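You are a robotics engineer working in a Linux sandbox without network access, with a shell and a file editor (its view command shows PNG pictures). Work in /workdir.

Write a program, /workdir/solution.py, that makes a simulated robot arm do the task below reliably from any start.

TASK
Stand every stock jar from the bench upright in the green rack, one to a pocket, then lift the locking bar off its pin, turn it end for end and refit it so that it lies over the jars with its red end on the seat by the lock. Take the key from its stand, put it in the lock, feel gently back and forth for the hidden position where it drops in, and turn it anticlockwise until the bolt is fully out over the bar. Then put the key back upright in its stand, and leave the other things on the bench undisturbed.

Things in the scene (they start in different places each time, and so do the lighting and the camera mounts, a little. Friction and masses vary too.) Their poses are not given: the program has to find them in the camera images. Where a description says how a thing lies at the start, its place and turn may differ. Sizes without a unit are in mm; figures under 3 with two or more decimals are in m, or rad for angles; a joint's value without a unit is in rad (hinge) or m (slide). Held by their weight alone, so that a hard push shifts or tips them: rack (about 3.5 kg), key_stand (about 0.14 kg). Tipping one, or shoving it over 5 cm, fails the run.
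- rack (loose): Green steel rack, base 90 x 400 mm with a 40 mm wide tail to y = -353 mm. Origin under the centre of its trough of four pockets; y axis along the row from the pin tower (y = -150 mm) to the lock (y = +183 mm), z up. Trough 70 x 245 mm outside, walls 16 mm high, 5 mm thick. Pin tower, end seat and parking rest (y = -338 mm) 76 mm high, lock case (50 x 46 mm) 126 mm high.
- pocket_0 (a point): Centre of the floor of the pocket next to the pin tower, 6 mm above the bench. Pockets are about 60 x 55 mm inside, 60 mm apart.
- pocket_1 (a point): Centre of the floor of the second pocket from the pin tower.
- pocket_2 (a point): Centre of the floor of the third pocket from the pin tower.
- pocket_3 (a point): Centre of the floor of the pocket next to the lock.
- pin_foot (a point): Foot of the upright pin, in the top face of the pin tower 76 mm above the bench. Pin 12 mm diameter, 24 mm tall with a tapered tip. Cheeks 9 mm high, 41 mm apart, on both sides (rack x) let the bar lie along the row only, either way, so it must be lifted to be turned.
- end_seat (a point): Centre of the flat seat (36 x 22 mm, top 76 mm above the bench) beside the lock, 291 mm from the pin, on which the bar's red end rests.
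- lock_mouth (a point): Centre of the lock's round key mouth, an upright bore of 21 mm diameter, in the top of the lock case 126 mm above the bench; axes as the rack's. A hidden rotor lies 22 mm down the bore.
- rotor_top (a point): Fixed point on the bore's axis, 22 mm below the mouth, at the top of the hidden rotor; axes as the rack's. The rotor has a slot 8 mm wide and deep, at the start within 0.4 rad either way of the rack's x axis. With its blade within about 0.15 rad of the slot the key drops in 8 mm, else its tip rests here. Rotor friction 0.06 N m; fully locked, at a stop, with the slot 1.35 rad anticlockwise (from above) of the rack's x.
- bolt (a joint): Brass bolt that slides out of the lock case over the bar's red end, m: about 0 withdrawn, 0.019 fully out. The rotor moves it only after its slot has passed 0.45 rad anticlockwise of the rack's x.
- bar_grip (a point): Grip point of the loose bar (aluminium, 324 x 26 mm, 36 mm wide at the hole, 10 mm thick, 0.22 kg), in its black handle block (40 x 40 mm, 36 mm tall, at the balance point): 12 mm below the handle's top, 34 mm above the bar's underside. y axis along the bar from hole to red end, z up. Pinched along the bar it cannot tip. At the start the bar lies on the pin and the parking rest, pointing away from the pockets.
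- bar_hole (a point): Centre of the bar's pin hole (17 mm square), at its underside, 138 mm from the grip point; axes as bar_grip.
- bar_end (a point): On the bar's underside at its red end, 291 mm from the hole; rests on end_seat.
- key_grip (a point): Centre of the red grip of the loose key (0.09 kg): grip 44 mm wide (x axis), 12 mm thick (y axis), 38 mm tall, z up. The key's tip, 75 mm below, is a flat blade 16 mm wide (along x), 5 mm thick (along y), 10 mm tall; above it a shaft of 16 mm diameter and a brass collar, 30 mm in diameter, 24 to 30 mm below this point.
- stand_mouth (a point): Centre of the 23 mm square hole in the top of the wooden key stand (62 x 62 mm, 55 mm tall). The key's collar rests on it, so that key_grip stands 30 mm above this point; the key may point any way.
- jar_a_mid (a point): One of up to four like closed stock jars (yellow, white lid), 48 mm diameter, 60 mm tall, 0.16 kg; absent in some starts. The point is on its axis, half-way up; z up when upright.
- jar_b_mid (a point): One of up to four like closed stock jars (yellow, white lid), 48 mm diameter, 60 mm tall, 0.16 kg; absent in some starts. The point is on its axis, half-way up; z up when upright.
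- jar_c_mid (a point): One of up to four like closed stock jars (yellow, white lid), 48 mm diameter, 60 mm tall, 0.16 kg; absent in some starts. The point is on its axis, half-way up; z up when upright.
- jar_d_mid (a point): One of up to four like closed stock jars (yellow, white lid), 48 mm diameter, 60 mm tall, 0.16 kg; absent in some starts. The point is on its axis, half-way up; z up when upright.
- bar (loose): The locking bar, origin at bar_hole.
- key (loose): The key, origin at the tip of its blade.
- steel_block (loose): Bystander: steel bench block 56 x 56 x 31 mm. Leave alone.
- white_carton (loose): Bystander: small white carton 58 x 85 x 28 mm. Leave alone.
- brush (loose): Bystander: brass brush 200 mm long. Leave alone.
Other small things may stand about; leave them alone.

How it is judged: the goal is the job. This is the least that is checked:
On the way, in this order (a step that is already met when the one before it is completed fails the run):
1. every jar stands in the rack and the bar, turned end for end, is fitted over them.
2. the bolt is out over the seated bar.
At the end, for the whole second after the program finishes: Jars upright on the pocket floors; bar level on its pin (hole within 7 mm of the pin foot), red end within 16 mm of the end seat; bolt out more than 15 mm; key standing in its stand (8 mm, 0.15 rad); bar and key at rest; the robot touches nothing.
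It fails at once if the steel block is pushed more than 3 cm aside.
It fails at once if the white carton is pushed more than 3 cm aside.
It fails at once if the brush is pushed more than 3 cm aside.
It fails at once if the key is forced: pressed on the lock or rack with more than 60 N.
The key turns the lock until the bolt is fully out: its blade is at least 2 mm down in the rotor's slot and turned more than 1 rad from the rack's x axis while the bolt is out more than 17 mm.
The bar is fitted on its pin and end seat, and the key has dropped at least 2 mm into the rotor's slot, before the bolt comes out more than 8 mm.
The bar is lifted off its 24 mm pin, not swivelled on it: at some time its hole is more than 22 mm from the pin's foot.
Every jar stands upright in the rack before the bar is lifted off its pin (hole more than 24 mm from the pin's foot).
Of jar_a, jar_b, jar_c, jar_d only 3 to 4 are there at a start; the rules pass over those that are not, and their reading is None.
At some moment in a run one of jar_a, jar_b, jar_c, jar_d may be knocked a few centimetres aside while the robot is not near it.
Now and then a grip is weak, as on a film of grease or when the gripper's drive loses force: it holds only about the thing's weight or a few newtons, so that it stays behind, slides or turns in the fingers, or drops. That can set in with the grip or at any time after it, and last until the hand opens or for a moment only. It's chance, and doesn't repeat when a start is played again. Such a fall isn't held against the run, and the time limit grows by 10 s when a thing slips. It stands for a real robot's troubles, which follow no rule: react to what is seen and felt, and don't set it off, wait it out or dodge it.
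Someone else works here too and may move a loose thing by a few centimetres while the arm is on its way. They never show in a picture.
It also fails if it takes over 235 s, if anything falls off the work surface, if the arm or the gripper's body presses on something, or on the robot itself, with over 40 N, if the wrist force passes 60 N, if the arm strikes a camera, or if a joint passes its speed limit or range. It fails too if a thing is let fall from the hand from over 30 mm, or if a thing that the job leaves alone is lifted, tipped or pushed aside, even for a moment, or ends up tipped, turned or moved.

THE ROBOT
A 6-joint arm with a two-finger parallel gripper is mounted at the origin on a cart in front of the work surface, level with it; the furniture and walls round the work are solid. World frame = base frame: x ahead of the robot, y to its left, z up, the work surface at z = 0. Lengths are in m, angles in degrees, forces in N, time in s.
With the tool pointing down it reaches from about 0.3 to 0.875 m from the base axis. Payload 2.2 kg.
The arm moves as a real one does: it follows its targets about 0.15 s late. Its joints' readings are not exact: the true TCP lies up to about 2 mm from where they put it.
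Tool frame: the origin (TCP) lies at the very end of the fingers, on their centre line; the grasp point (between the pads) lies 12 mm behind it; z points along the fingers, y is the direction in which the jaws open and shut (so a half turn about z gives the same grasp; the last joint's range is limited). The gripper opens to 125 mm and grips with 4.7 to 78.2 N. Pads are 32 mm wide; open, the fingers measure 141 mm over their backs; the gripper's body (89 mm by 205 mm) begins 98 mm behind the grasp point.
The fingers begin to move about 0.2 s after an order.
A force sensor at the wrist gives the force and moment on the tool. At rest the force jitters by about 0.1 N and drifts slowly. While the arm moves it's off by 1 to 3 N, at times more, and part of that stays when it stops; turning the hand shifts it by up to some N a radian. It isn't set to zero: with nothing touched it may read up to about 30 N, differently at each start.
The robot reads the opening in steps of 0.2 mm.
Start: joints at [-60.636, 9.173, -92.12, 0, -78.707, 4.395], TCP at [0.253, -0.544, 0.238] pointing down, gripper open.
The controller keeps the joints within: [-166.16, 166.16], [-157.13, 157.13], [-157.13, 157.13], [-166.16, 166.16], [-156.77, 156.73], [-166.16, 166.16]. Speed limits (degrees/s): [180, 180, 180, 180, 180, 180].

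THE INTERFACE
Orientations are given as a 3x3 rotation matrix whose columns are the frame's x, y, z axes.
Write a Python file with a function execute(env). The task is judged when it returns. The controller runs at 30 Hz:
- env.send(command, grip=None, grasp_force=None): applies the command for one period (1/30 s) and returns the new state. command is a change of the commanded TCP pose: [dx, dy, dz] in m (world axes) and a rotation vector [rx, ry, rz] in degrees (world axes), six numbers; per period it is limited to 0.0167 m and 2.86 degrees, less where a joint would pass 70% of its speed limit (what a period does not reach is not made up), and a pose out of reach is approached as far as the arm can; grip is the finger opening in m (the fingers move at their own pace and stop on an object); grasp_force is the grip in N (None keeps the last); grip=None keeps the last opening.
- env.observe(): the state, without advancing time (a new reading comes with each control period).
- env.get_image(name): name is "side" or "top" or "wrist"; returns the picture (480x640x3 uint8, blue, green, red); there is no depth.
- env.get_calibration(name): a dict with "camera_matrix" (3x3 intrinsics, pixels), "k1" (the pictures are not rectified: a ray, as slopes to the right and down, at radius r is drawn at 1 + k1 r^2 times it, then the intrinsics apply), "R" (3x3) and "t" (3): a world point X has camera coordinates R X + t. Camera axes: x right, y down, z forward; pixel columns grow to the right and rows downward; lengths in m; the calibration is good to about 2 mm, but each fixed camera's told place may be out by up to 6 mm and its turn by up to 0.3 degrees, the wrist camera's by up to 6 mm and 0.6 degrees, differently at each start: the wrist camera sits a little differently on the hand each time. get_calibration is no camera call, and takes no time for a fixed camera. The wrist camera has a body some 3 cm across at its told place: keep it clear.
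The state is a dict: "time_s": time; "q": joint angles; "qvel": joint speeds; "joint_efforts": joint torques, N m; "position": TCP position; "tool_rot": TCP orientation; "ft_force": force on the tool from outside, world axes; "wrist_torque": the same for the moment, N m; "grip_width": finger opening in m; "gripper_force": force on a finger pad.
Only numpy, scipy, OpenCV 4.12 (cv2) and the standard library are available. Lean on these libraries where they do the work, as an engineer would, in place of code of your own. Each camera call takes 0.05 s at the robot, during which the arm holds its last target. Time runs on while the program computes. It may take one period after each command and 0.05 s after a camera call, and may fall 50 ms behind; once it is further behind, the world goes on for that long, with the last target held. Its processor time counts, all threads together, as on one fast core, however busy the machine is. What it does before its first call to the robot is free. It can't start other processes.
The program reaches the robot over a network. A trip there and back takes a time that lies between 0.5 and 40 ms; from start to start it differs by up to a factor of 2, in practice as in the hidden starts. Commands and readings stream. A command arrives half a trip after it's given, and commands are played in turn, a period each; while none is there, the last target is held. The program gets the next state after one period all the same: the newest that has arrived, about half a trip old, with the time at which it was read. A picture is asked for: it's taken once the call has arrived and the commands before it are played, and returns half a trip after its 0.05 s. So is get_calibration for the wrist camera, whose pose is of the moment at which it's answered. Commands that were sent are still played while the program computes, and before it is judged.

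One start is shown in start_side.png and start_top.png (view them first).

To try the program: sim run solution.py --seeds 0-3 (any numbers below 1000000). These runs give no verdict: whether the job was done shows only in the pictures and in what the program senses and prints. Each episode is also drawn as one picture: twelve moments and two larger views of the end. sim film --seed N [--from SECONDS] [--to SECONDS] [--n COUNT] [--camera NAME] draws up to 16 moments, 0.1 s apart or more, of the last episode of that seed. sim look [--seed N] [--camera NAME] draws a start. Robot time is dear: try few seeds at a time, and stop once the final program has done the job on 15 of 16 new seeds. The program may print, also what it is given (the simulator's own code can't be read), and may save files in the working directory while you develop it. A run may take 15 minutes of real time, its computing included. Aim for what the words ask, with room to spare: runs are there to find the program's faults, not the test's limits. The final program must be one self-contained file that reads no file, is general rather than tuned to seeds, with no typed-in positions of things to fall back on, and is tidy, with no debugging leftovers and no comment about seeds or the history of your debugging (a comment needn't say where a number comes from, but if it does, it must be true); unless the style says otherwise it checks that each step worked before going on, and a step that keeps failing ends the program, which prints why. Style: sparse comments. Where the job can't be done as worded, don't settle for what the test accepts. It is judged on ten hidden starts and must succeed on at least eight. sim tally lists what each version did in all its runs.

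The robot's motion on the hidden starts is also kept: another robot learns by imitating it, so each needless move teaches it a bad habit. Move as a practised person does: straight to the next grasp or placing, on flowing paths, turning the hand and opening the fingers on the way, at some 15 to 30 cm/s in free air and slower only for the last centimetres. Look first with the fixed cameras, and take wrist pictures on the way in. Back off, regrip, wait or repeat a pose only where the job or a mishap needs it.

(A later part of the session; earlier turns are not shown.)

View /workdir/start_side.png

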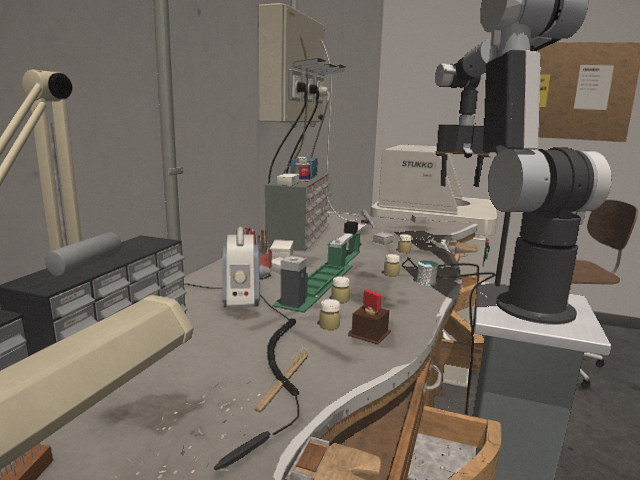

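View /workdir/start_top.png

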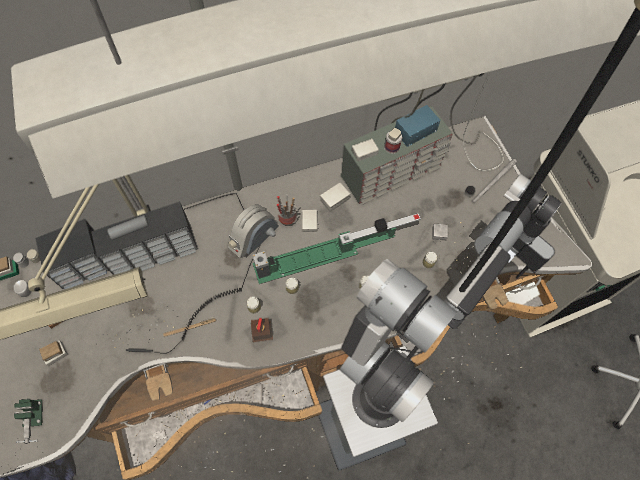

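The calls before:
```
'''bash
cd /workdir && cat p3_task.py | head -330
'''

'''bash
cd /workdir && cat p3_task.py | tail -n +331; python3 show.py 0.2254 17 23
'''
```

```text


# ---------------------------------------------------------------- the scene

POCKETS = [np.array([0, y, 0.036]) for y in (-0.09, -0.03, 0.03, 0.09)]
PIN_FOOT = np.array([0, -0.150, 0.076])
ROTOR_TOP = np.array([0, 0.183, 0.104])
SLOT_DEPTH = 0.008
KEY_STOP = 1.35 + 0.25  # the rotor's stop plus the blade's play in the slot
BAR_HANDLE = np.array([0, 0.138, 0.028])
BAR_MARK = np.array([0, 0.289, 0.010])
KEY_GRIP = np.array([0, 0, 0.075])
KEY_IN_STAND = np.array([0, 0, 0.010])
ORIGIN = np.zeros(3)


def corners(model):
    return np.vstack([part.points for part in model])


def surface_points(model):
    """A grid of points over the top and bottom of each part, to stand for the model as an obstacle."""
    grids = []
    for part in model:
        low, high = part.points.min(0), part.points.max(0)
        xs, ys = [np.linspace(low[i], high[i], int((high[i] - low[i]) / 0.02) + 2) for i in (0, 1)]
        grids.append(list(itertools.product(xs, ys, (low[2], high[2]))))
    return np.vstack(grids)


def distance_to(points, point):
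    return np.linalg.norm((points - point)[:, :2], axis=1).min()


def convincing(found):
    return (found.support > 0.55 and found.edges > 30) or (found.support > 0.68 and found.edges > 18)


class Scene:
    """Where things are believed to be, and the looks that correct it."""

    def __init__(self, top, side):
        trials = [snap(top, RACK, level((*point[:2], 0), yaw), "green", 0.12)
                  for point in blobs(top, "green", 0.01, (0.01, 0.1)) for yaw in np.arange(-180, 180, 6) * DEG]
        pose, score = max(trials, key=lambda trial: trial[1], default=(None, 0))
        if score < 0.3:
            raise Failure("the rack is not to be seen")
        self.rack = fit(top, RACK, pose, ON_BENCH, (5, 3, 2)).pose
        self.bar = self.rack @ level(PIN_FOOT, np.pi)
        self.key = self.stand = None
        self.jars, self.racked = [], {}
        if not (self.spot_key(top) or self.spot_key(side)):
            raise Failure("the key is not to be seen")
        self.spot_jars(top)
        self.spot_jars(side)

    def racked_jars(self):
        return [self.rack @ pose for pose in self.racked.values()]

    def obstacles(self, without):
        things = [(RACK, self.rack), (BAR, self.bar), (KEY, self.key), (STAND, self.stand)]
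        things += [(JAR, jar) for jar in self.jars + self.racked_jars()]
        return np.vstack([apply(pose, surface_points(model)) for model, pose in things
                          if pose is not None and pose is not without])

    def spot_key(self, view):
        """Look all over a fixed camera's picture for a red grip that stands on a brown block."""
        best = 0.25
        for point in blobs(view, "red", 0.085, (2e-4, 3e-3)):
            key, red = search(view, KEY, level((*point[:2], 0.01)), "red", 0.015, range(0, 180, 15), KEY_GRIP)
            stand, brown = search(view, STAND, level((*key[:2, 3], 0)), "brown", 0.01, (0, 30, 60), 0.03 * UP)
            if min(red, brown) > best:
                best, self.key, self.stand = min(red, brown), key, stand
        return self.key is not None

    def spot_jars(self, view):
        """Add the jars that a fixed camera shows and that are not yet known."""
        for point in blobs(view, "yellow", 0.025, (1e-4, 6e-3)):
            pose, score = snap(view, JAR, level((*point[:2], 0.03)), "yellow", 0.04)
            if score > 0.35:
                pose = fit(view, JAR, pose, STANDING, (3, 2)).pose
                if all(apart(origin(pose), origin(jar)) > 0.055 for jar in self.jars + self.racked_jars()):
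                    self.jars.append(pose)

    def fit_jar(self, view, pose, reaches):
        if lean(pose) > 0.05:
            on_side = abs(pose[2, 2]) < 0.01
            return fit(view, JAR, pose, ON_BENCH if on_side else ANYHOW, reaches)
        x, y, _ = apply(inverse(self.rack), origin(pose))
        height = POCKETS[0][2] if abs(x) < 0.03 and abs(y) < 0.12 else 0.03
        return fit(view, JAR, level((*pose[:2, 3], height)), STANDING, reaches)

    def see_jars(self, view):
        """Bring the jars up to date with a wrist picture; those that stand in a pocket count as racked."""
        seen, unseen = [], []
        for jar in self.jars:
            found = self.fit_jar(view, jar, (10, 5, 3))
            if convincing(found):
                seen.append(found.pose)
            elif view.shows(apply(jar, corners(JAR))).mean() < 0.8:
                unseen.append(jar)
        for point in blobs(view, "yellow", 0.025, (1e-4, 6e-3)):
            if all(apart(point, origin(jar)) > 0.035 for jar in seen + self.racked_jars()):
                pose, _ = snap(view, JAR, level((*point[:2], 0.03)), "yellow", 0.03)
                found = self.fit_jar(view, pose, (8, 5, 3))
                middle = likeness("yellow", view.sample(view.project(point + rings((12, 0)))[None])).mean()
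                if found.support < 0.6 and middle > 0.7 and view.shows(point + rings((30, 0))).mean() > 0.8:
                    found = plainest(found, self.fallen_jar(view, point))
                if convincing(found):
                    seen.append(found.pose)
        self.jars = []
        for jar in seen + unseen:
            if all(apart(origin(jar), origin(other)) > 0.04 for other in self.jars + self.racked_jars()):
                local = inverse(self.rack) @ jar
                pocket = min(range(len(POCKETS)), key=lambda i: apart(POCKETS[i], origin(local)))
                if lean(jar) < 0.06 and np.all(np.abs(origin(local) - POCKETS[pocket]) < (0.008, 0.005, 0.004)):
                    self.racked[pocket] = local
                else:
                    self.jars.append(jar)

    def fallen_jar(self, view, point):
        """A jar that lies on its side or, if something is near enough, leans on that."""
        def guesses(tilt, height, sector):
            pose = frame((*point[:2], height), (tilt * DEG, 0, 0))
            return [search(view, JAR, pose, "yellow", 0.03, range(first, first + sector, 30))[0]
                    for first in range(0, 360, sector)]

        lying = best_fit(view, JAR, guesses(90, 0.024, 60), spread=ON_BENCH * (1, 1, 1, 1, 1, 3))
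        if lying.support > 0.7 or distance_to(self.obstacles(None), point) > 0.05:
            return lying
        return plainest(lying, best_fit(view, JAR, guesses(90, 0.04, 120) + guesses(60, 0.042, 120) + guesses(25, 0.042, 120)))

    def see_rack(self, view, with_load=False):
        """Fit the rack; with_load, what stands on it helps, as little of its own ends shows from a pocket."""
        on_pin = self.bar is not None and apart(origin(self.bar), apply(self.rack, PIN_FOOT)) < 0.01
        load = [(JAR, pose) for pose in self.racked.values()]
        load += [(BAR, inverse(self.rack) @ self.bar)] if on_pin else []
        model = RACK + [Part(part.colour if with_load else None, apply(pose, part.points))
                        for parts, pose in load for part in parts]
        for jar in self.jars:
            view.cover(JAR, jar)
        found = fit(view, model, self.rack, ON_BENCH / 3, (10, 3))
        if found.support < 0.5:
            pose, _ = search(view, RACK, self.rack, "green", 0.06, range(-12, 13, 3))
            along = apply(inverse(pose), origin(self.rack))[1]
            guesses = [pose] + [pose @ frame((0, along + shift * MM, 0)) for shift in range(-48, 49, 12)]
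            found = max((fit(view, model, guess, ON_BENCH, (12, 6, 3)) for guess in guesses),
                        key=lambda f: f.support * f.edges)
        if found.support < 0.5:
            return with_load and self.see_rack(view)
        if on_pin:
            self.bar = found.pose @ inverse(self.rack) @ self.bar
        self.rack = found.pose
        return True

    def see_bar(self, view):
        found = plainest(fit(view, BAR, self.bar, ON_BENCH / 2, (10, 5, 3), BAR_HANDLE),
                         fit(view, BAR, self.bar, ANYHOW / 2, (10, 5, 3), BAR_HANDLE))
        if found.support < 0.5:
            found = best_fit(view, BAR, self.bar_guesses(view), BAR_HANDLE)
        if found.support > 0.5:
            self.bar = found.pose
        return found.support > 0.5

    @staticmethod
    def bar_guesses(view):
        """Poses of the bar that put its handle and its red mark on patches of those colours."""
        span = np.linalg.norm(BAR_MARK - BAR_HANDLE)
        slope = np.arcsin((BAR_MARK - BAR_HANDLE)[2] / span)
        guesses = []
        for handle, mark in itertools.product(blobs(view, "dark", 0.07, (6e-4, 6e-3)),
                                              blobs(view, "red", 0.05, (1e-4, 8e-4))):
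            for handle_height, mark_height in itertools.product((0.03, 0.055, 0.08, 0.105), (0.01, 0.05, 0.086)):
                a = view.on_plane(view.project(handle), handle_height)
                way = view.on_plane(view.project(mark), mark_height) - a
                if abs(np.linalg.norm(way) - span) < 0.015:
                    pitch = np.arcsin(way[2] / np.linalg.norm(way)) - slope
                    guesses.append(level(a, np.arctan2(-way[0], way[1])) @ frame(rotvec=(pitch, 0, 0))
                                   @ frame(-BAR_HANDLE))
        return guesses

    def bar_is_fitted(self):
        local = inverse(self.rack) @ self.bar
        hole, mark = origin(local) - PIN_FOOT, apply(local, BAR_MARK) - BAR_MARK - PIN_FOOT
        return np.all(np.abs(hole) < (0.005, 0.005, 0.007)) and np.all(np.abs(mark) < (0.008, 0.005, 0.007))

    def key_in_lock(self):
        return lean(self.key) < 0.3 and np.linalg.norm(origin(self.key) - apply(self.rack, ROTOR_TOP)) < 0.015

    def key_in_stand(self):
        return lean(self.key) < 0.1 and np.linalg.norm(origin(self.key) - apply(self.stand, KEY_IN_STAND)) < 0.006

    def see_key(self, view):
        upright = lean(self.key) < 0.05
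        found = fit(view, KEY if upright else LYING_KEY, self.key, ON_BENCH if upright else ANYHOW, (8, 3), KEY_GRIP)
        if upright and found.support < 0.8:
            pose, _ = search(view, KEY, self.key, "red", 0.07, range(-90, 90, 15), KEY_GRIP)
            found = fit(view, KEY, pose, ON_BENCH, (8, 4, 3), KEY_GRIP)
        if found.support > (0.8 if upright else 0.55):
            self.key = found.pose
            return True
        return self.find_key(view)

    def find_key(self, view):
        """Seek a dropped key: standing in the stand or in the lock, or else lying about."""
        for seat in (apply(self.stand, KEY_IN_STAND), apply(self.rack, ROTOR_TOP),
                     apply(self.rack, ROTOR_TOP - SLOT_DEPTH * UP)):
            pose, _ = search(view, KEY, level(seat), "red", 0.006, range(0, 180, 15), KEY_GRIP)
            found = plainest(fit(view, KEY, pose, ON_BENCH, (8, 4, 3), KEY_GRIP), best_fit(view, KEY, [pose], KEY_GRIP))
            if found.support > 0.8 and found.edges > 30 and apart(origin(found.pose), seat) < 0.015:
                self.key = found.pose
                return True
        guesses = []
        for point in blobs(view, "red", 0.015, (9e-4, 3e-3)):
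            flat = frame(point, (np.pi / 2, 0, 0)) @ frame(-KEY_GRIP)
            pose, score = search(view, KEY, flat, "red", 0.012, range(0, 180, 10), KEY_GRIP)
            if score > 0.5:
                guesses += [turned(pose, KEY_GRIP, turn * DEG * UP) for turn in range(0, 360, 90)]
        found = best_fit(view, LYING_KEY, guesses, KEY_GRIP)
        if found.support > 0.55:
            self.key = found.pose
        return found.support > 0.55

    def see_stand(self, view):
        found = fit(view, STAND, self.stand, ON_BENCH, (8, 3))
        if found.support < 0.65:
            pose, _ = search(view, STAND, self.stand, "brown", 0.07, range(-45, 45, 10), 0.03 * UP)
            found = fit(view, STAND, pose, ON_BENCH, (10, 5, 3))
        if found.support > 0.5:
            self.stand = found.pose
        return found.support > 0.5


# ---------------------------------------------------------------- the job

TRIES = 8
LOW_THINGS = 0.07
WORK_DEPTH = 0.73
TURNING_RADIUS = 0.52
ALONG = np.linspace(0, 1, 21)
STEEP, TOO_STEEP = 12 * DEG, 70 * DEG
NUDGES = np.array([(0, 0), (0, 0), (1, 0), (-1, 0), (0, 1), (0, -1)]) * 2 * MM

# centre: the model point that is gripped; depth: how far the fingertips go past it
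Grip = namedtuple("Grip", "model width opening force centre depth")
JAR_GRIP = Grip(JAR, 0.047, 0.074, 35.0, ORIGIN, 0.003)
JAR_SIDE_GRIP = JAR_GRIP._replace(depth=0.012)
BAR_GRIP = Grip(BAR, 0.040, 0.064, 70.0, BAR_HANDLE, 0.014)
KEY_FLAT_GRIP = Grip(KEY, 0.012, 0.034, 50.0, KEY_GRIP, 0.015)
KEY_EDGE_GRIP = Grip(LYING_KEY, 0.044, 0.066, 50.0, KEY_GRIP, 0.010)

# In the hand a thing is only a little off centre, unless it has slid along the pads or turned between them.
OFF_CENTRE = np.array([0.003, 0.0003, 0, 0, 0, 0.002])
SLIPPED = np.array([0.006, 0.0003, 0.008, 0, 0.15, 0.002])


def hand_boxes(opening):
    """Fingers, jaw slides, gripper body and camera, in the tool frame."""
    half = opening / MM / 2
    return [box((-16, 16), (-half - 11, half + 11), (-80, 0)),
            box((-20, 20), (-half - 50, half + 50), (-110, -80)),
            box((-45, 45), (-103, 103), (-200, -110)),
            box((50, 95), (-15, 30), (-225, -183))]


def needed_height(place, solids, obstacles, margin):
    """The lowest tool height at a place at which solids, given in the tool frame, clear obstacles and bench."""
    local = apply(inverse(level((*place[:2], 0), place[3])), obstacles)
    pitched = hand_pose([0, 0, 0, 0, place[4]])
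    height = 0.0
    for solid in solids:
        points = apply(pitched, solid)
        low, high = points.min(0), points.max(0)
        under = np.all((local[:, :2] > low[:2] - margin) & (local[:, :2] < high[:2] + margin), axis=1)
        height = max(height, local[under, 2].max(initial=0) - low[2])
    return height


def clear_of_furniture(place):
    return apply(hand_pose(place), np.vstack(hand_boxes(0.0)))[:, 0].max() < WORK_DEPTH


class Job:
    def __init__(self, env):
        self.arm = Arm(env)
        self.calibrations = {name: env.get_calibration(name) for name in ("top", "side", "wrist")}
        self.mount = inverse(self.arm.pose) @ self.told_pose("wrist")
        self.grip, self.in_hand = None, None
        self.blocked = 0
        self.calibrate_wrist_camera()
        self.scene = Scene(self.fixed_view("top"), self.fixed_view("side"))
        self.jars_due = 3
        self.free_spots = []
        self.stand_yaw = heading(self.scene.rack)
        self.slot_moved = False

    def run(self):
        while self.jars_left():
            self.attempt("racking a jar", self.rack_jar, self.glance_at_jars)
        self.attempt("refitting the bar", self.refit_bar, self.scene.see_bar)
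        self.attempt("turning the lock", self.lock, self.scene.see_key)
        self.attempt("putting the key back", self.return_key, self.scene.see_key)
        self.arm.run()

    def attempt(self, what, action, look):
        """Carry out a step; after a mishap, find its thing again with look and go on from there."""
        self.blocked, trouble = 0, None
        for _ in range(TRIES):
            try:
                if trouble:
                    self.recover(look)
                return action()
            except Mishap as mishap:
                trouble = mishap
                print(f"{what}: {trouble}")
        raise Failure(f"{what} failed {TRIES} times; in the end, {trouble}")

    def recover(self, look):
        arm, scene, grip = self.arm, self.scene, self.grip
        arm.brake()
        if grip is None or arm.held_width:
            arm.in_contact = True
            arm.stroke(rise(0.03), delay=0.1)
            arm.run()
            arm.in_contact = False
        else:
            last_seen = arm.pose @ self.in_hand
            arm.run(0.1)
            if arm.state["grip_width"] > 4 * MM:
                arm.wait(0.3)
```

```text
            if arm.state["grip_width"] > 4 * MM:
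                arm.lower(0.02, arm.height - 0.02, 0.05)
            self.let_go(0.03)
            x, y, _ = origin(last_seen)
            if grip.model is JAR:
                scene.jars.append(level((x, y, 0.03)))
            elif grip.model is BAR:
                scene.bar = level((x, y, PIN_FOOT[2]), heading(last_seen))
            else:
                scene.key = level((x, y, KEY_IN_STAND[2]), heading(last_seen))
            arm.run(0.1)
        if not self.grip:
            self.look_round(look, arm.goal)

    def look_round(self, look, centre):
        """Look from where the hand is and, if that does not do, from high above several points round centre."""
        for offset in ((0, 0), (0, 0.16), (0, -0.16), (-0.1, 0), (0, 0.32), (0, -0.32)):
            if look(self.wrist_view()):
                return
            point = np.array([*(centre[:2] + offset), 0.27])
            if within_reach(point):
                self.fly(np.array([*point, nearest_yaw(point, self.arm.goal[3], self.arm.goal[3]), 0]))
                self.arm.run()
        if not look(self.wrist_view()):
            raise Failure("a thing that was dropped or moved cannot be found")

    # ---- seeing

    def told_pose(self, name):
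        pose = np.eye(4)
        pose[:3, :3], pose[:3, 3] = self.calibrations[name]["R"], self.calibrations[name]["t"]
        return inverse(pose)

    def fixed_view(self, name):
        return View(self.arm.picture(name)[0], self.calibrations[name], self.told_pose(name), idle=self.arm.keep_moving)

    def wrist_view(self):
        image, hand = self.arm.picture("wrist")
        view = View(image, self.calibrations["wrist"], hand @ self.mount, hand, self.arm.keep_moving)
        view.cover(hand_model(self.arm.state["grip_width"]), hand)
        if self.grip:
            self.see_held(view)
        return view

    def calibrate_wrist_camera(self):
        """Find how the camera really sits on the hand, from the outline of the fingers."""
        view = self.wrist_view()
        view.covers = []
        spread = np.array([0.003] * 3 + [0.005] * 3)
        found = fit(view, hand_model(self.arm.state["grip_width"]), view.hand, spread, (20, 10, 4, 2))
        if found.support < 0.5:
            raise Failure("the wrist camera cannot make out the fingers")
        self.mount = inverse(found.pose) @ view.pose

    def see_held(self, view):
        """Measure how the thing sits in the hand; it then hides what lies behind it."""
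        model, centre, axes = self.grip.model, self.grip.centre, view.hand[:3, :3]
        pose = view.hand @ self.in_hand
        found = plainest(fit(view, model, pose, OFF_CENTRE, (6, 3), centre, axes),
                         fit(view, model, pose, SLIPPED, (12, 6, 3), centre, axes))
        if found.support < 0.55:
            for slide, turn in itertools.product((0.008, 0.022), (0, -0.4, 0.4)):
                guess = frame(slide * axes[:, 2]) @ turned(pose, centre, turn * axes[:, 1])
                found = plainest(found, fit(view, model, guess, SLIPPED, (16, 8, 3), centre, axes))
        if found.support > 0.55:
            self.in_hand = inverse(view.hand) @ found.pose
        view.cover(model, view.hand @ self.in_hand)

    # ---- moving

    def route(self, goal, bow):
        """Places along a bowed path from the last goal to this one, and the height that each of them needs."""
        arm = self.arm
        solids = hand_boxes(max(arm.opening, arm.state["grip_width"]))
        if self.grip:
            solids.append(apply(self.in_hand, corners(self.grip.model)))
        start, obstacles = arm.goal, self.scene.obstacles(None)
        path = start + np.outer(ease(ALONG), goal - start) + np.outer(swell(ALONG), (*bow, 0, 0, 0))
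        away = np.minimum(size(path - start), size(path - goal))
        need = [max(needed_height(place, solids, obstacles, 0.005 + min(0.2 * gap, 0.008))
                    + 0.012 + min(0.5 * gap, 0.012),
                    needed_height(place, solids, obstacles[:0], 0) + min(1.5 * gap, LOW_THINGS))
                for place, gap in zip(path, away)]
        arm.keep_moving()
        return path, np.array(need)

    def fly(self, goal, bows=((0, 0),)):
        """Start a flowing move up, over whatever is in the way and down to goal, or as low as is safe.

        Of several sideways bows it takes the one that keeps the load lowest for the least detour.
        """
        arm = self.arm
        start, goal, u = arm.goal, goal.copy(), ALONG
        bow, path, need = min(((bow, *self.route(goal, bow)) for bow in bows),
                              key=lambda route: route[2].mean() + 0.15 * np.hypot(*route[0]))
        across, bow = (goal - start) * (1, 1, 0, 1, 1), np.array([*bow, 0, 0, 0])
        seconds = duration(across) + np.linalg.norm(bow)
        goal[2] = max(goal[2], need[-1])
        need[size(path - start) < MM] = 0
        top = max(need.max(), start[2], goal[2] + min(0.02, 0.3 * size(across)))
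        up, down = rise(top - start[2]), rise(goal[2] - top)

        def sinking_time(begin):
            return max(duration(down), seconds + 0.45 - begin)

        def rising(lead):
            return arm.target(lead + u * seconds)[:, 2] + up[2] * ease((lead + u * seconds) / up_time)

        up_time = max(duration(up) * (1.25 if self.grip else 1), arm.remaining([2]), PERIOD)
        lead = next(t for t in np.linspace(0, up_time, 15) if np.all(rising(t) > need - MM))
        begin = next(t for t in np.linspace(0, seconds, 25)
                     if np.all(top + down[2] * ease((u * seconds - t) / sinking_time(t)) > need - MM))
        arm.stroke(up, up_time)
        arm.stroke(across, seconds, lead)
        arm.stroke(bow, seconds, lead, swell)
        begin = max(begin, min(seconds, up_time - lead)) if up[2] else begin
        arm.stroke(down, sinking_time(begin), lead + begin)

    def approach(self, aim, hover, look, opening=None, bows=((0, 0),), last_look=0.05):
        """Fly towards hover above the place that aim() gives, bending the path by wrist pictures on the way in."""
        arm = self.arm
        drawing_up = arm.remaining([2])
        self.fly(aim() + rise(hover), bows)
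        if opening:
            arm.wait(drawing_up)
            arm.opening = opening
        misses = 0
        for picture in range(10):
            arm.run(last_look if picture else 0.55, ACROSS)
            if not look(self.wrist_view()):
                misses += 1
                if misses == 3:
                    break
                arm.run(0.0 if picture else 0.3)
                continue
            goal = aim()
            change = (goal - arm.goal) * (1, 1, 0, 1, 1)
            left = arm.remaining(ACROSS)
            if size(change) > (0.045 if left > 0.15 else 0.012) or goal[2] + hover > arm.goal[2] + 4 * MM:
                arm.brake()
                self.fly(goal + rise(hover))
                continue
            arm.stroke(change, max(duration(change), left))
            if picture and size(change) < 3 * MM:
                return goal
        raise Mishap("the target is not to be seen where it was")

    def take(self, grip, locate, aim, look):
        """Grip the thing whose pose locate() gives, at the place that aim() gives."""
        arm = self.arm
        top = apply(locate(), corners(grip.model))[:, 2].max()
        goal = self.approach(aim, top + 0.015 - aim()[2], look, grip.opening, last_look=0.18)
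        if arm.lower(goal[2]):
            raise Mishap("the fingers met something on the way down")
        if not arm.close(grip.width, grip.force):
            arm.release(grip.opening)
            raise Mishap("the fingers did not close on it properly")
        in_hand = inverse(arm.pose) @ locate()
        in_hand[1, 3] -= apply(in_hand, grip.centre)[1]
        if grip.model is not JAR:
            # The pads turn a flat-sided thing square to themselves.
            side = in_hand[:3, np.argmax(np.abs(in_hand[1, :3]))]
            in_hand = turned(in_hand, grip.centre, np.cross(side, (0, np.sign(side[1]), 0)))
        self.grip, self.in_hand = grip, in_hand

    def grip_place(self, grip, pose, yaw):
        """Where to grip a thing: along its axis or, if it lies on its side, as slanted as there is room for."""
        tilt = np.arctan2(-pose[:2, 2] @ (np.cos(yaw), np.sin(yaw)), pose[2, 2])
        pitches = [tilt] if abs(tilt) < 35 * DEG else np.sign(tilt) * np.array([45, 35, 25]) * DEG
        for pitch in (*pitches, 0.0):
            place = np.array([0, 0, 0, yaw, pitch])
            place[:3] = apply(pose, grip.centre) + grip.depth * hand_pose(place)[:3, 2]
            place[2] = max(place[2], 0.003 + 0.016 * abs(np.sin(pitch)))
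            if abs(tilt) < STEEP or self.has_room(place, hand_boxes(grip.opening)[1:], self.scene.obstacles(pose), 0.005):
                return place
        raise Failure("a fallen thing lies where the hand has no room to grip it")

    @staticmethod
    def has_room(place, solids, obstacles, margin):
        return (arm_allows(place) and clear_of_furniture(place)
                and needed_height(place, solids, obstacles, margin) < place[2] - 0.002)

    def holding_place(self, point, yaw):
        """The place at which the held thing stands upright with its origin at point."""
        axis = self.in_hand[:3, 2]
        place = np.array([0, 0, 0, yaw, np.arctan2(axis[0], -axis[2])])
        place[:3] = point - origin(hand_pose(place) @ self.in_hand)
        return place

    def roomy_yaw(self, place_at, preferred, opening, without=None, widest=90):
        """The turn of the hand nearest to preferred that leaves room round it at place_at(yaw), if there is one."""
        obstacles, boxes = self.scene.obstacles(without), hand_boxes(opening)
        for margin in (0.012, 0.006, 0.0):
            for turn in sorted(range(-widest, widest + 1, 15), key=abs):
                if self.has_room(place_at(preferred + turn * DEG), boxes, obstacles, margin):
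                    return preferred + turn * DEG
            self.arm.keep_moving()
        return None

    def slant(self):
        return abs(self.holding_place(ORIGIN, 0)[4])

    def put_aside(self):
        """Put a thing that is held aslant where a jar stood, to be gripped anew; returns its pose.

        A jar is stood up if the hand can tilt that far. Otherwise the thing is laid down turned
        across the arm, where a slanted grip will reach it.
        """
        arm, scene = self.arm, self.scene
        spots = [s for s in self.free_spots if all(apart(s, origin(jar)) > 0.08 for jar in scene.jars)]
        spots = sorted(spots, key=lambda s: apart(s, arm.goal)) + [np.array([*arm.goal[:2], 0.03])]
        for spot in spots if self.grip.model is JAR and self.slant() < TOO_STEEP else []:
            yaw = self.roomy_yaw(lambda y: self.holding_place(spot, y), arm.goal[3], self.grip.opening, widest=180)
            if yaw is not None:
                return self.set_down(lambda: self.holding_place(spot, yaw), 0.025, lambda view: True, 0.012, 0.025)
        spot = max(spots[:-1] or spots, key=lambda s: distance_to(scene.obstacles(None), s))
        yaw = nearest_yaw(spot, np.arctan2(spot[1], spot[0]) + np.pi / 2, arm.goal[3])
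        axis = self.in_hand[:3, 2]
        place = np.array([*spot[:2], 0, yaw, wrap(np.arctan2(axis[2], axis[0]), np.pi)])
        place[2] = -apply(hand_pose(place) @ self.in_hand, corners(self.grip.model))[:, 2].min()
        return self.set_down(lambda: place, 0.025, lambda view: True, 0.015, 0.025)

    def set_down(self, aim, hover, look, creep, speed, bows=((0, 0),)):
        """Lower the held thing to the place that aim() gives and let go; returns the thing's pose."""
        arm = self.arm
        nudge = np.append(NUDGES[self.blocked % len(NUDGES)], np.zeros(3))
        goal = self.approach(lambda: aim() + nudge, hover, look, bows=bows)
        if arm.lower(goal[2], creep, speed, 1.5 * MM) and arm.height > goal[2] + 3.5 * MM:
            self.blocked += 1
            raise Mishap("it met something on the way down")
        pose = hand_pose(goal) @ self.in_hand
        self.let_go(0.06)
        arm.wait(0.1)
        return pose

    def let_go(self, height):
        self.arm.release(self.grip.opening)
        self.grip = None
        self.arm.stroke(rise(height))

    # ---- jars

    def jars_left(self):
        scene = self.scene
        if len(scene.racked) == len(POCKETS):
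            return False
        if not scene.jars:
            scene.spot_jars(self.fixed_view("side"))
            scene.spot_jars(self.fixed_view("top"))
        if not scene.jars and len(scene.racked) < self.jars_due:
            centre = np.mean(self.free_spots + [origin(scene.rack)], axis=0)
            self.look_round(lambda view: self.glance_at_jars(view) and scene.jars, centre)
        return bool(scene.jars)

    def glance_at_jars(self, view):
        """A jar that is not in this picture can wait until the others are done."""
        self.scene.see_jars(view)
        return True

    def pocket_yaw(self):
        return nearest_yaw(origin(self.scene.rack), heading(self.scene.rack) + np.pi / 2, self.arm.goal[3])

    def take_jar(self):
        scene, yaw = self.scene, self.pocket_yaw()
        jar = min(scene.jars, key=lambda pose: apart(origin(pose), self.arm.goal))
        fallen = lean(jar) > 35 * DEG
        grip = JAR_SIDE_GRIP if fallen else JAR_GRIP

        def look(view):
            nonlocal jar
            scene.see_jars(view)
            near = [pose for pose in scene.jars if apart(origin(pose), origin(jar)) < 0.08]
            jar = min(near, key=lambda pose: apart(origin(pose), origin(jar)), default=jar)
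            if fallen != (lean(jar) > 35 * DEG):
                raise Mishap("it does not stand as it seemed to")
            return bool(near)

        def aim():
            nonlocal yaw
            if lean(jar) > 0.15:
                yaw = nearest_yaw(origin(jar), np.arctan2(jar[1, 2], jar[0, 2]), yaw)
            else:
                point = origin(jar) - grip.depth * UP
                roomy = self.roomy_yaw(lambda y: np.array([*point, y, 0]), yaw, grip.opening, jar)
                yaw = yaw if roomy is None else roomy
            return self.grip_place(grip, jar, yaw)

        self.take(grip, lambda: jar, aim, look)
        scene.jars = [pose for pose in scene.jars if pose is not jar]
        self.jars_due = max(self.jars_due, len(scene.racked) + 1)
        if lean(jar) < 0.05 and distance_to(scene.obstacles(None), origin(jar)) > 0.04:
            self.free_spots.append(origin(jar))

    def rack_jar(self):
        scene, arm = self.scene, self.arm
        while not self.grip or self.slant() > STEEP:
            if self.grip:
                scene.jars.append(self.put_aside())
                scene.see_jars(self.wrist_view())
            if not scene.jars:
                return
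            self.take_jar()
        free = [i for i in range(len(POCKETS)) if i not in scene.racked]
        clear = [i for i in free if all(apart(apply(scene.rack, POCKETS[i]), origin(j)) > 0.055 for j in scene.jars)]
        pocket = min(clear or free, key=lambda i: apart(apply(scene.rack, POCKETS[i]), arm.goal))

        def aim():
            if self.slant() > STEEP:
                raise Mishap("it has turned in the fingers")
            return self.holding_place(apply(scene.rack, POCKETS[pocket]), self.pocket_yaw())

        # A jar from beyond either end is taken round the bar or the lock rather than high over it.
        x, y, _ = apply(inverse(scene.rack), arm.goal[:3])
        side = scene.rack[:2, 0] * (1 if x > 0.03 else -1)
        bows = [side * bow for bow in ((0, 0.04, 0.08, 0.12) if abs(y) > 0.18 else (0,))
                if not bow or np.hypot(*(arm.goal[:2] + side * bow)) < 0.66]
        scene.jars.append(self.set_down(aim, 0.025, lambda view: scene.see_rack(view, True), 0.007, 0.025, bows))
        scene.see_jars(self.wrist_view())
        if pocket not in scene.racked:
            raise Mishap("it does not stand in its pocket")

    # ---- bar

    def bar_yaw(self):
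        """A pinch across the bar makes the half turn easy on the last joint; one along it needs less room behind."""
        handle, along = apply(self.scene.bar, BAR_HANDLE), heading(self.scene.bar)
        across = nearest_yaw(handle, along + np.pi / 2, self.arm.goal[3])
        if clear_of_furniture([*handle, across, 0]):
            return across
        return next((yaw for yaw in along + 2 * np.pi * np.arange(-1, 2) if arm_allows([*handle, yaw, 0], 161)), across)

    def refit_bar(self):
        scene, arm = self.scene, self.arm
        if not self.grip:
            if scene.bar_is_fitted():
                return
            yaw = self.bar_yaw()

            def look(view):
                scene.see_rack(view)
                return scene.see_bar(view)

            def grip_aim():
                return self.grip_place(BAR_GRIP, scene.bar, yaw + wrap(heading(scene.bar) - yaw, np.pi / 2))

            self.take(BAR_GRIP, lambda: scene.bar, grip_aim, look)
            scene.bar = None

        def aim():
            return self.holding_place(apply(scene.rack, PIN_FOOT), wrap(heading(scene.rack) - heading(FLIP @ self.in_hand)))

        # The bar is swung round at a moderate reach, clear of whatever stands at the back of the bench.
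        middle = (aim() + arm.goal)[:2] / 2
        pull = max(0, 1 - TURNING_RADIUS / np.hypot(*middle)) * min(1, abs(aim()[3] - arm.goal[3]) / 2)
        scene.bar = self.set_down(aim, 0.036, scene.see_rack, 0.027, 0.03, [-pull * middle])
        self.look_round(scene.see_bar, arm.goal)
        if not scene.bar_is_fitted():
            raise Mishap("it does not lie on its pin and seat")

    # ---- key

    def take_key(self):
        scene = self.scene
        grip = KEY_FLAT_GRIP if abs(scene.key[2, 1]) < 0.7 else KEY_EDGE_GRIP
        in_lock = scene.key_in_lock()

        def look(view):
            if not scene.see_key(view):
                return False
            if lean(scene.key) < 0.05 and scene.key[2, 3] < 0.02:
                scene.stand = level((*scene.key[:2, 3], 0), heading(scene.stand))
            return True

        def aim():
            along = scene.key[:, 0 if grip is KEY_FLAT_GRIP else 2]
            preferred = heading(scene.rack) + (0.6 if in_lock else 0)
            return self.grip_place(grip, scene.key, nearest_yaw(origin(scene.key), np.arctan2(along[1], along[0]), preferred))

        self.take(grip, lambda: scene.key, aim, look)
        if scene.key_in_stand():
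            self.stand_yaw = self.arm.goal[3]
        scene.key = None

    def lock(self):
        scene, arm = self.scene, self.arm
        left_in_lock = not self.grip and scene.key_in_lock()
        if not self.grip:
            self.take_key()
        if self.grip is KEY_EDGE_GRIP or self.slant() > STEEP:
            self.return_key()
            self.take_key()
        elif left_in_lock:
            arm.wait(0.2)
            arm.tare()
            return self.feel_and_turn()
        nudge = NUDGES[self.blocked % len(NUDGES)] / 2

        def aim():
            return self.holding_place(apply(scene.rack, ROTOR_TOP + (*nudge, 0)), heading(scene.rack) - 0.3)

        goal = self.approach(aim, 0.034, scene.see_rack)
        if arm.lower(goal[2], 0.026, 0.035, SLOT_DEPTH + MM, 3.0) and arm.height > goal[2] + 5 * MM:
            self.blocked += 1
            raise Mishap("the key did not go down the bore")
        self.feel_and_turn()

    def feel_and_turn(self):
        """Rest the key lightly on the rotor, sweep it to and fro until it drops in, and turn it to the stop."""
        scene, arm = self.scene, self.arm

        def depth():
            return ROTOR_TOP[2] - origin(arm.pose @ self.in_hand)[2]

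        tip = origin(hand_pose(arm.goal) @ self.in_hand)
        angle = arm.goal[3] - heading(scene.rack)
        drop_depth = np.clip(depth() + 3.5 * MM, 3.5 * MM, 6 * MM)
        limits = (-0.5, KEY_STOP if self.slot_moved else 0.55)
        shifts = [MM * shift * scene.rack[:3, 1] for shift in (0, 0.8, -0.8, 1.6, -1.6)]
        shift, way, rate, dropped, stopped, torques = ORIGIN, 1, 0.0, False, False, []
        arm.in_contact = True
        while not stopped and angle < KEY_STOP + 0.35:
            push, twist = arm.felt()
            reached = wrap(heading(arm.pose) - heading(scene.rack))
            # The torque reading drifts as the hand turns, so the stop is known by a sudden rise.
            torques = [(a, t) for a, t in torques if abs(reached - a) < 0.15] + [(reached, -twist[2])]
            stopped = way > 0 and -twist[2] > torques[0][1] + 0.2
            dropped = dropped or depth() > drop_depth
            if dropped:
                way, self.slot_moved = 1, True
            elif (way > 0 and angle > limits[1]) or (way < 0 and angle < limits[0]):
                way = -way
                shifts.pop(0)
                if not shifts:
                    self.blocked += 1
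                    raise Mishap("the key did not drop into the slot")
            else:
                shift = shift + 0.15 * (shifts[0] - shift)
            rate += np.clip(way * (0.8 if dropped and angle < KEY_STOP - 0.1 else 0.35) - rate, -0.1, 0.1)
            angle += rate * PERIOD
            lift = np.clip((push[2] - 3) * 0.004, -0.012, 0.02)
            tip[2] = max(tip[2] + lift * PERIOD, ROTOR_TOP[2] - SLOT_DEPTH - 6 * MM)
            arm.base = self.holding_place(tip + shift, heading(scene.rack) + angle)
            arm.step()
        print("lock: drop_depth", drop_depth, "depth", depth(), "reached", reached, "sweeps", 6 - len(shifts))
        arm.stroke(np.array([0, 0, 0, reached - 0.17 - angle, 0]), 0.3)
        arm.run(0.05)
        if not stopped:
            scene.key = arm.pose @ self.in_hand
            self.let_go(0.04)
            raise Mishap("the rotor's stop was not felt")
        if reached < KEY_STOP - 0.05:
            raise Mishap(f"the key jammed at {reached:.2f} rad")
        arm.wrenches, arm.in_contact = arm.wrenches[-1:], False

    def return_key(self):
        scene = self.scene
        if not self.grip:
            if scene.key_in_stand():
                return
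            self.take_key()
        if self.slant() > TOO_STEEP:
            scene.key = self.put_aside()
            self.look_round(scene.see_key, self.arm.goal)
            self.take_key()

        def place_at(yaw):
            return self.holding_place(apply(scene.stand, KEY_IN_STAND), yaw)

        yaw = self.stand_yaw
        if self.grip is KEY_EDGE_GRIP or self.slant() > STEEP:
            yaw = self.roomy_yaw(place_at, self.arm.goal[3], self.grip.opening, widest=180)
            if yaw is None:
                raise Failure("there is no room to stand the key up with a slanted hand")
        pose = self.set_down(lambda: place_at(yaw), 0.057, scene.see_stand, 0.048, 0.045)
        scene.key = level(origin(pose), heading(pose))
        self.look_round(scene.see_key, self.arm.goal)
        if not scene.key_in_stand():
            raise Mishap("the key does not stand in its stand")


def execute(env):
    try:
        Job(env).run()
        print("done: jars racked, bar fitted, lock turned to its stop, key back in its stand")
    except (Failure, Mishap) as trouble:
        print("stopped:", trouble)
22 18.44 [ 0.4717 -0.1602  0.1114]
     JAR [ 0.4457 -0.2494  0.03  ] 0.0 lean 0.0 d [-2.7 -5.2  0. ] 0.54 44
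23 19.12 [ 0.4484 -0.2435  0.0824]
     JAR [ 0.4473 -0.2465  0.03  ] 0.0 lean 0.0 d [ 0.7 -1.2  0. ] 0.45 63
24 19.41 [ 0.4488 -0.2439  0.0761]
     JAR [ 0.4471 -0.2463  0.03  ] 0.0 lean 0.0 d [ 1.2 -3.4  0. ] 0.51 66
25 20.02 [ 0.4489 -0.2446  0.0993]
     JAR [ 0.4473 -0.2461  0.03  ] 0.0 lean 0.0 d [ 1.  -0.9  0. ] 0.52 66
26 20.08 None
     JAR [ 0.4418 -0.2367  0.03  ] 0.0 lean 0.0 d [-2.5  7.1  0. ] 0.94 28
     JAR [ 0.5642 -0.0043  0.03  ] 0.0 lean 0.0 d [-2.3 15.5  0. ] 0.69 25
     JAR [0.5531 0.1144 0.03  ] 0.0 lean 0.0 d [-2.2  0.6  0. ] 0.57 21
27 20.13 None
     JAR [0.5654 0.0077 0.03  ] 0.0 lean 0.0 d [-0.9 -0.8  0. ] 1.0 23
     JAR [0.5521 0.1284 0.03  ] 0.0 lean 0.0 d [-4.2  2.1  0. ] 1.0 24
28 20.22 [ 0.4481 -0.2442  0.1037]
     JAR [ 0.447  -0.2463  0.03  ] 0.0 lean 0.0 d [ 5.2 -9.6  0. ] 0.44 62
     JAR [ 0.447  -0.2463  0.03  ] 0.0 lean 0.0 d [ 1.1 -2.9  0. ] 0.44 62
29 20.67 [ 0.4418 -0.2375  0.0917]
     JAR [ 0.4471 -0.2465  0.03  ] 0.0 lean 0.0 d [ 1. -3.  0.] 0.42 59
30 20.95 [ 0.4413 -0.2367  0.077 ]
     JAR [ 0.447  -0.2465  0.03  ] 0.0 lean 0.0 d [-1.7 -1.3  0. ] 0.45 61
31 21.57 [ 0.4425 -0.2371  0.0994]
     JAR [ 0.4472 -0.2463  0.03  ] 0.0 lean 0.0 d [-1.1 -1.   0. ] 0.52 64
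32 21.62 None
     JAR [ 0.4415 -0.2373  0.03  ] 0.0 lean 0.0 d [-2.8  6.4  0. ] 0.92 28
     JAR [ 0.5642 -0.005   0.03  ] 0.0 lean 0.0 d [-2.3 15.5  0. ] 0.69 24
     JAR [0.5533 0.1142 0.03  ] 0.0 lean 0.0 d [-1.9  0.6  0. ] 0.55 21
33 21.68 None
     JAR [0.5652 0.0079 0.03  ] 0.0 lean 0.0 d [-1.1 -0.3  0. ] 1.0 23
     JAR [0.5522 0.1283 0.03  ] 0.0 lean 0.0 d [-4.9  0.9  0. ] 1.0 24
34 21.76 [ 0.4416 -0.2367  0.1033]
     JAR [ 0.4467 -0.2464  0.03  ] 0.0 lean 0.0 d [ 5.3 -9.1  0. ] 0.41 59
     JAR [ 0.4468 -0.2464  0.03  ] 0.0 lean 0.0 d [-1.4 -0.9  0. ] 0.45 61
35 22.12 [ 0.4426 -0.2371  0.0947]
     JAR [ 0.4467 -0.2466  0.03  ] 0.0 lean 0.0 d [ 0.5 -2.8  0. ] 0.39 57
36 22.4 [ 0.4412 -0.2367  0.0778]
     JAR [ 0.4469 -0.2465  0.03  ] 0.0 lean 0.0 d [-1.5 -1.3  0. ] 0.45 62
```

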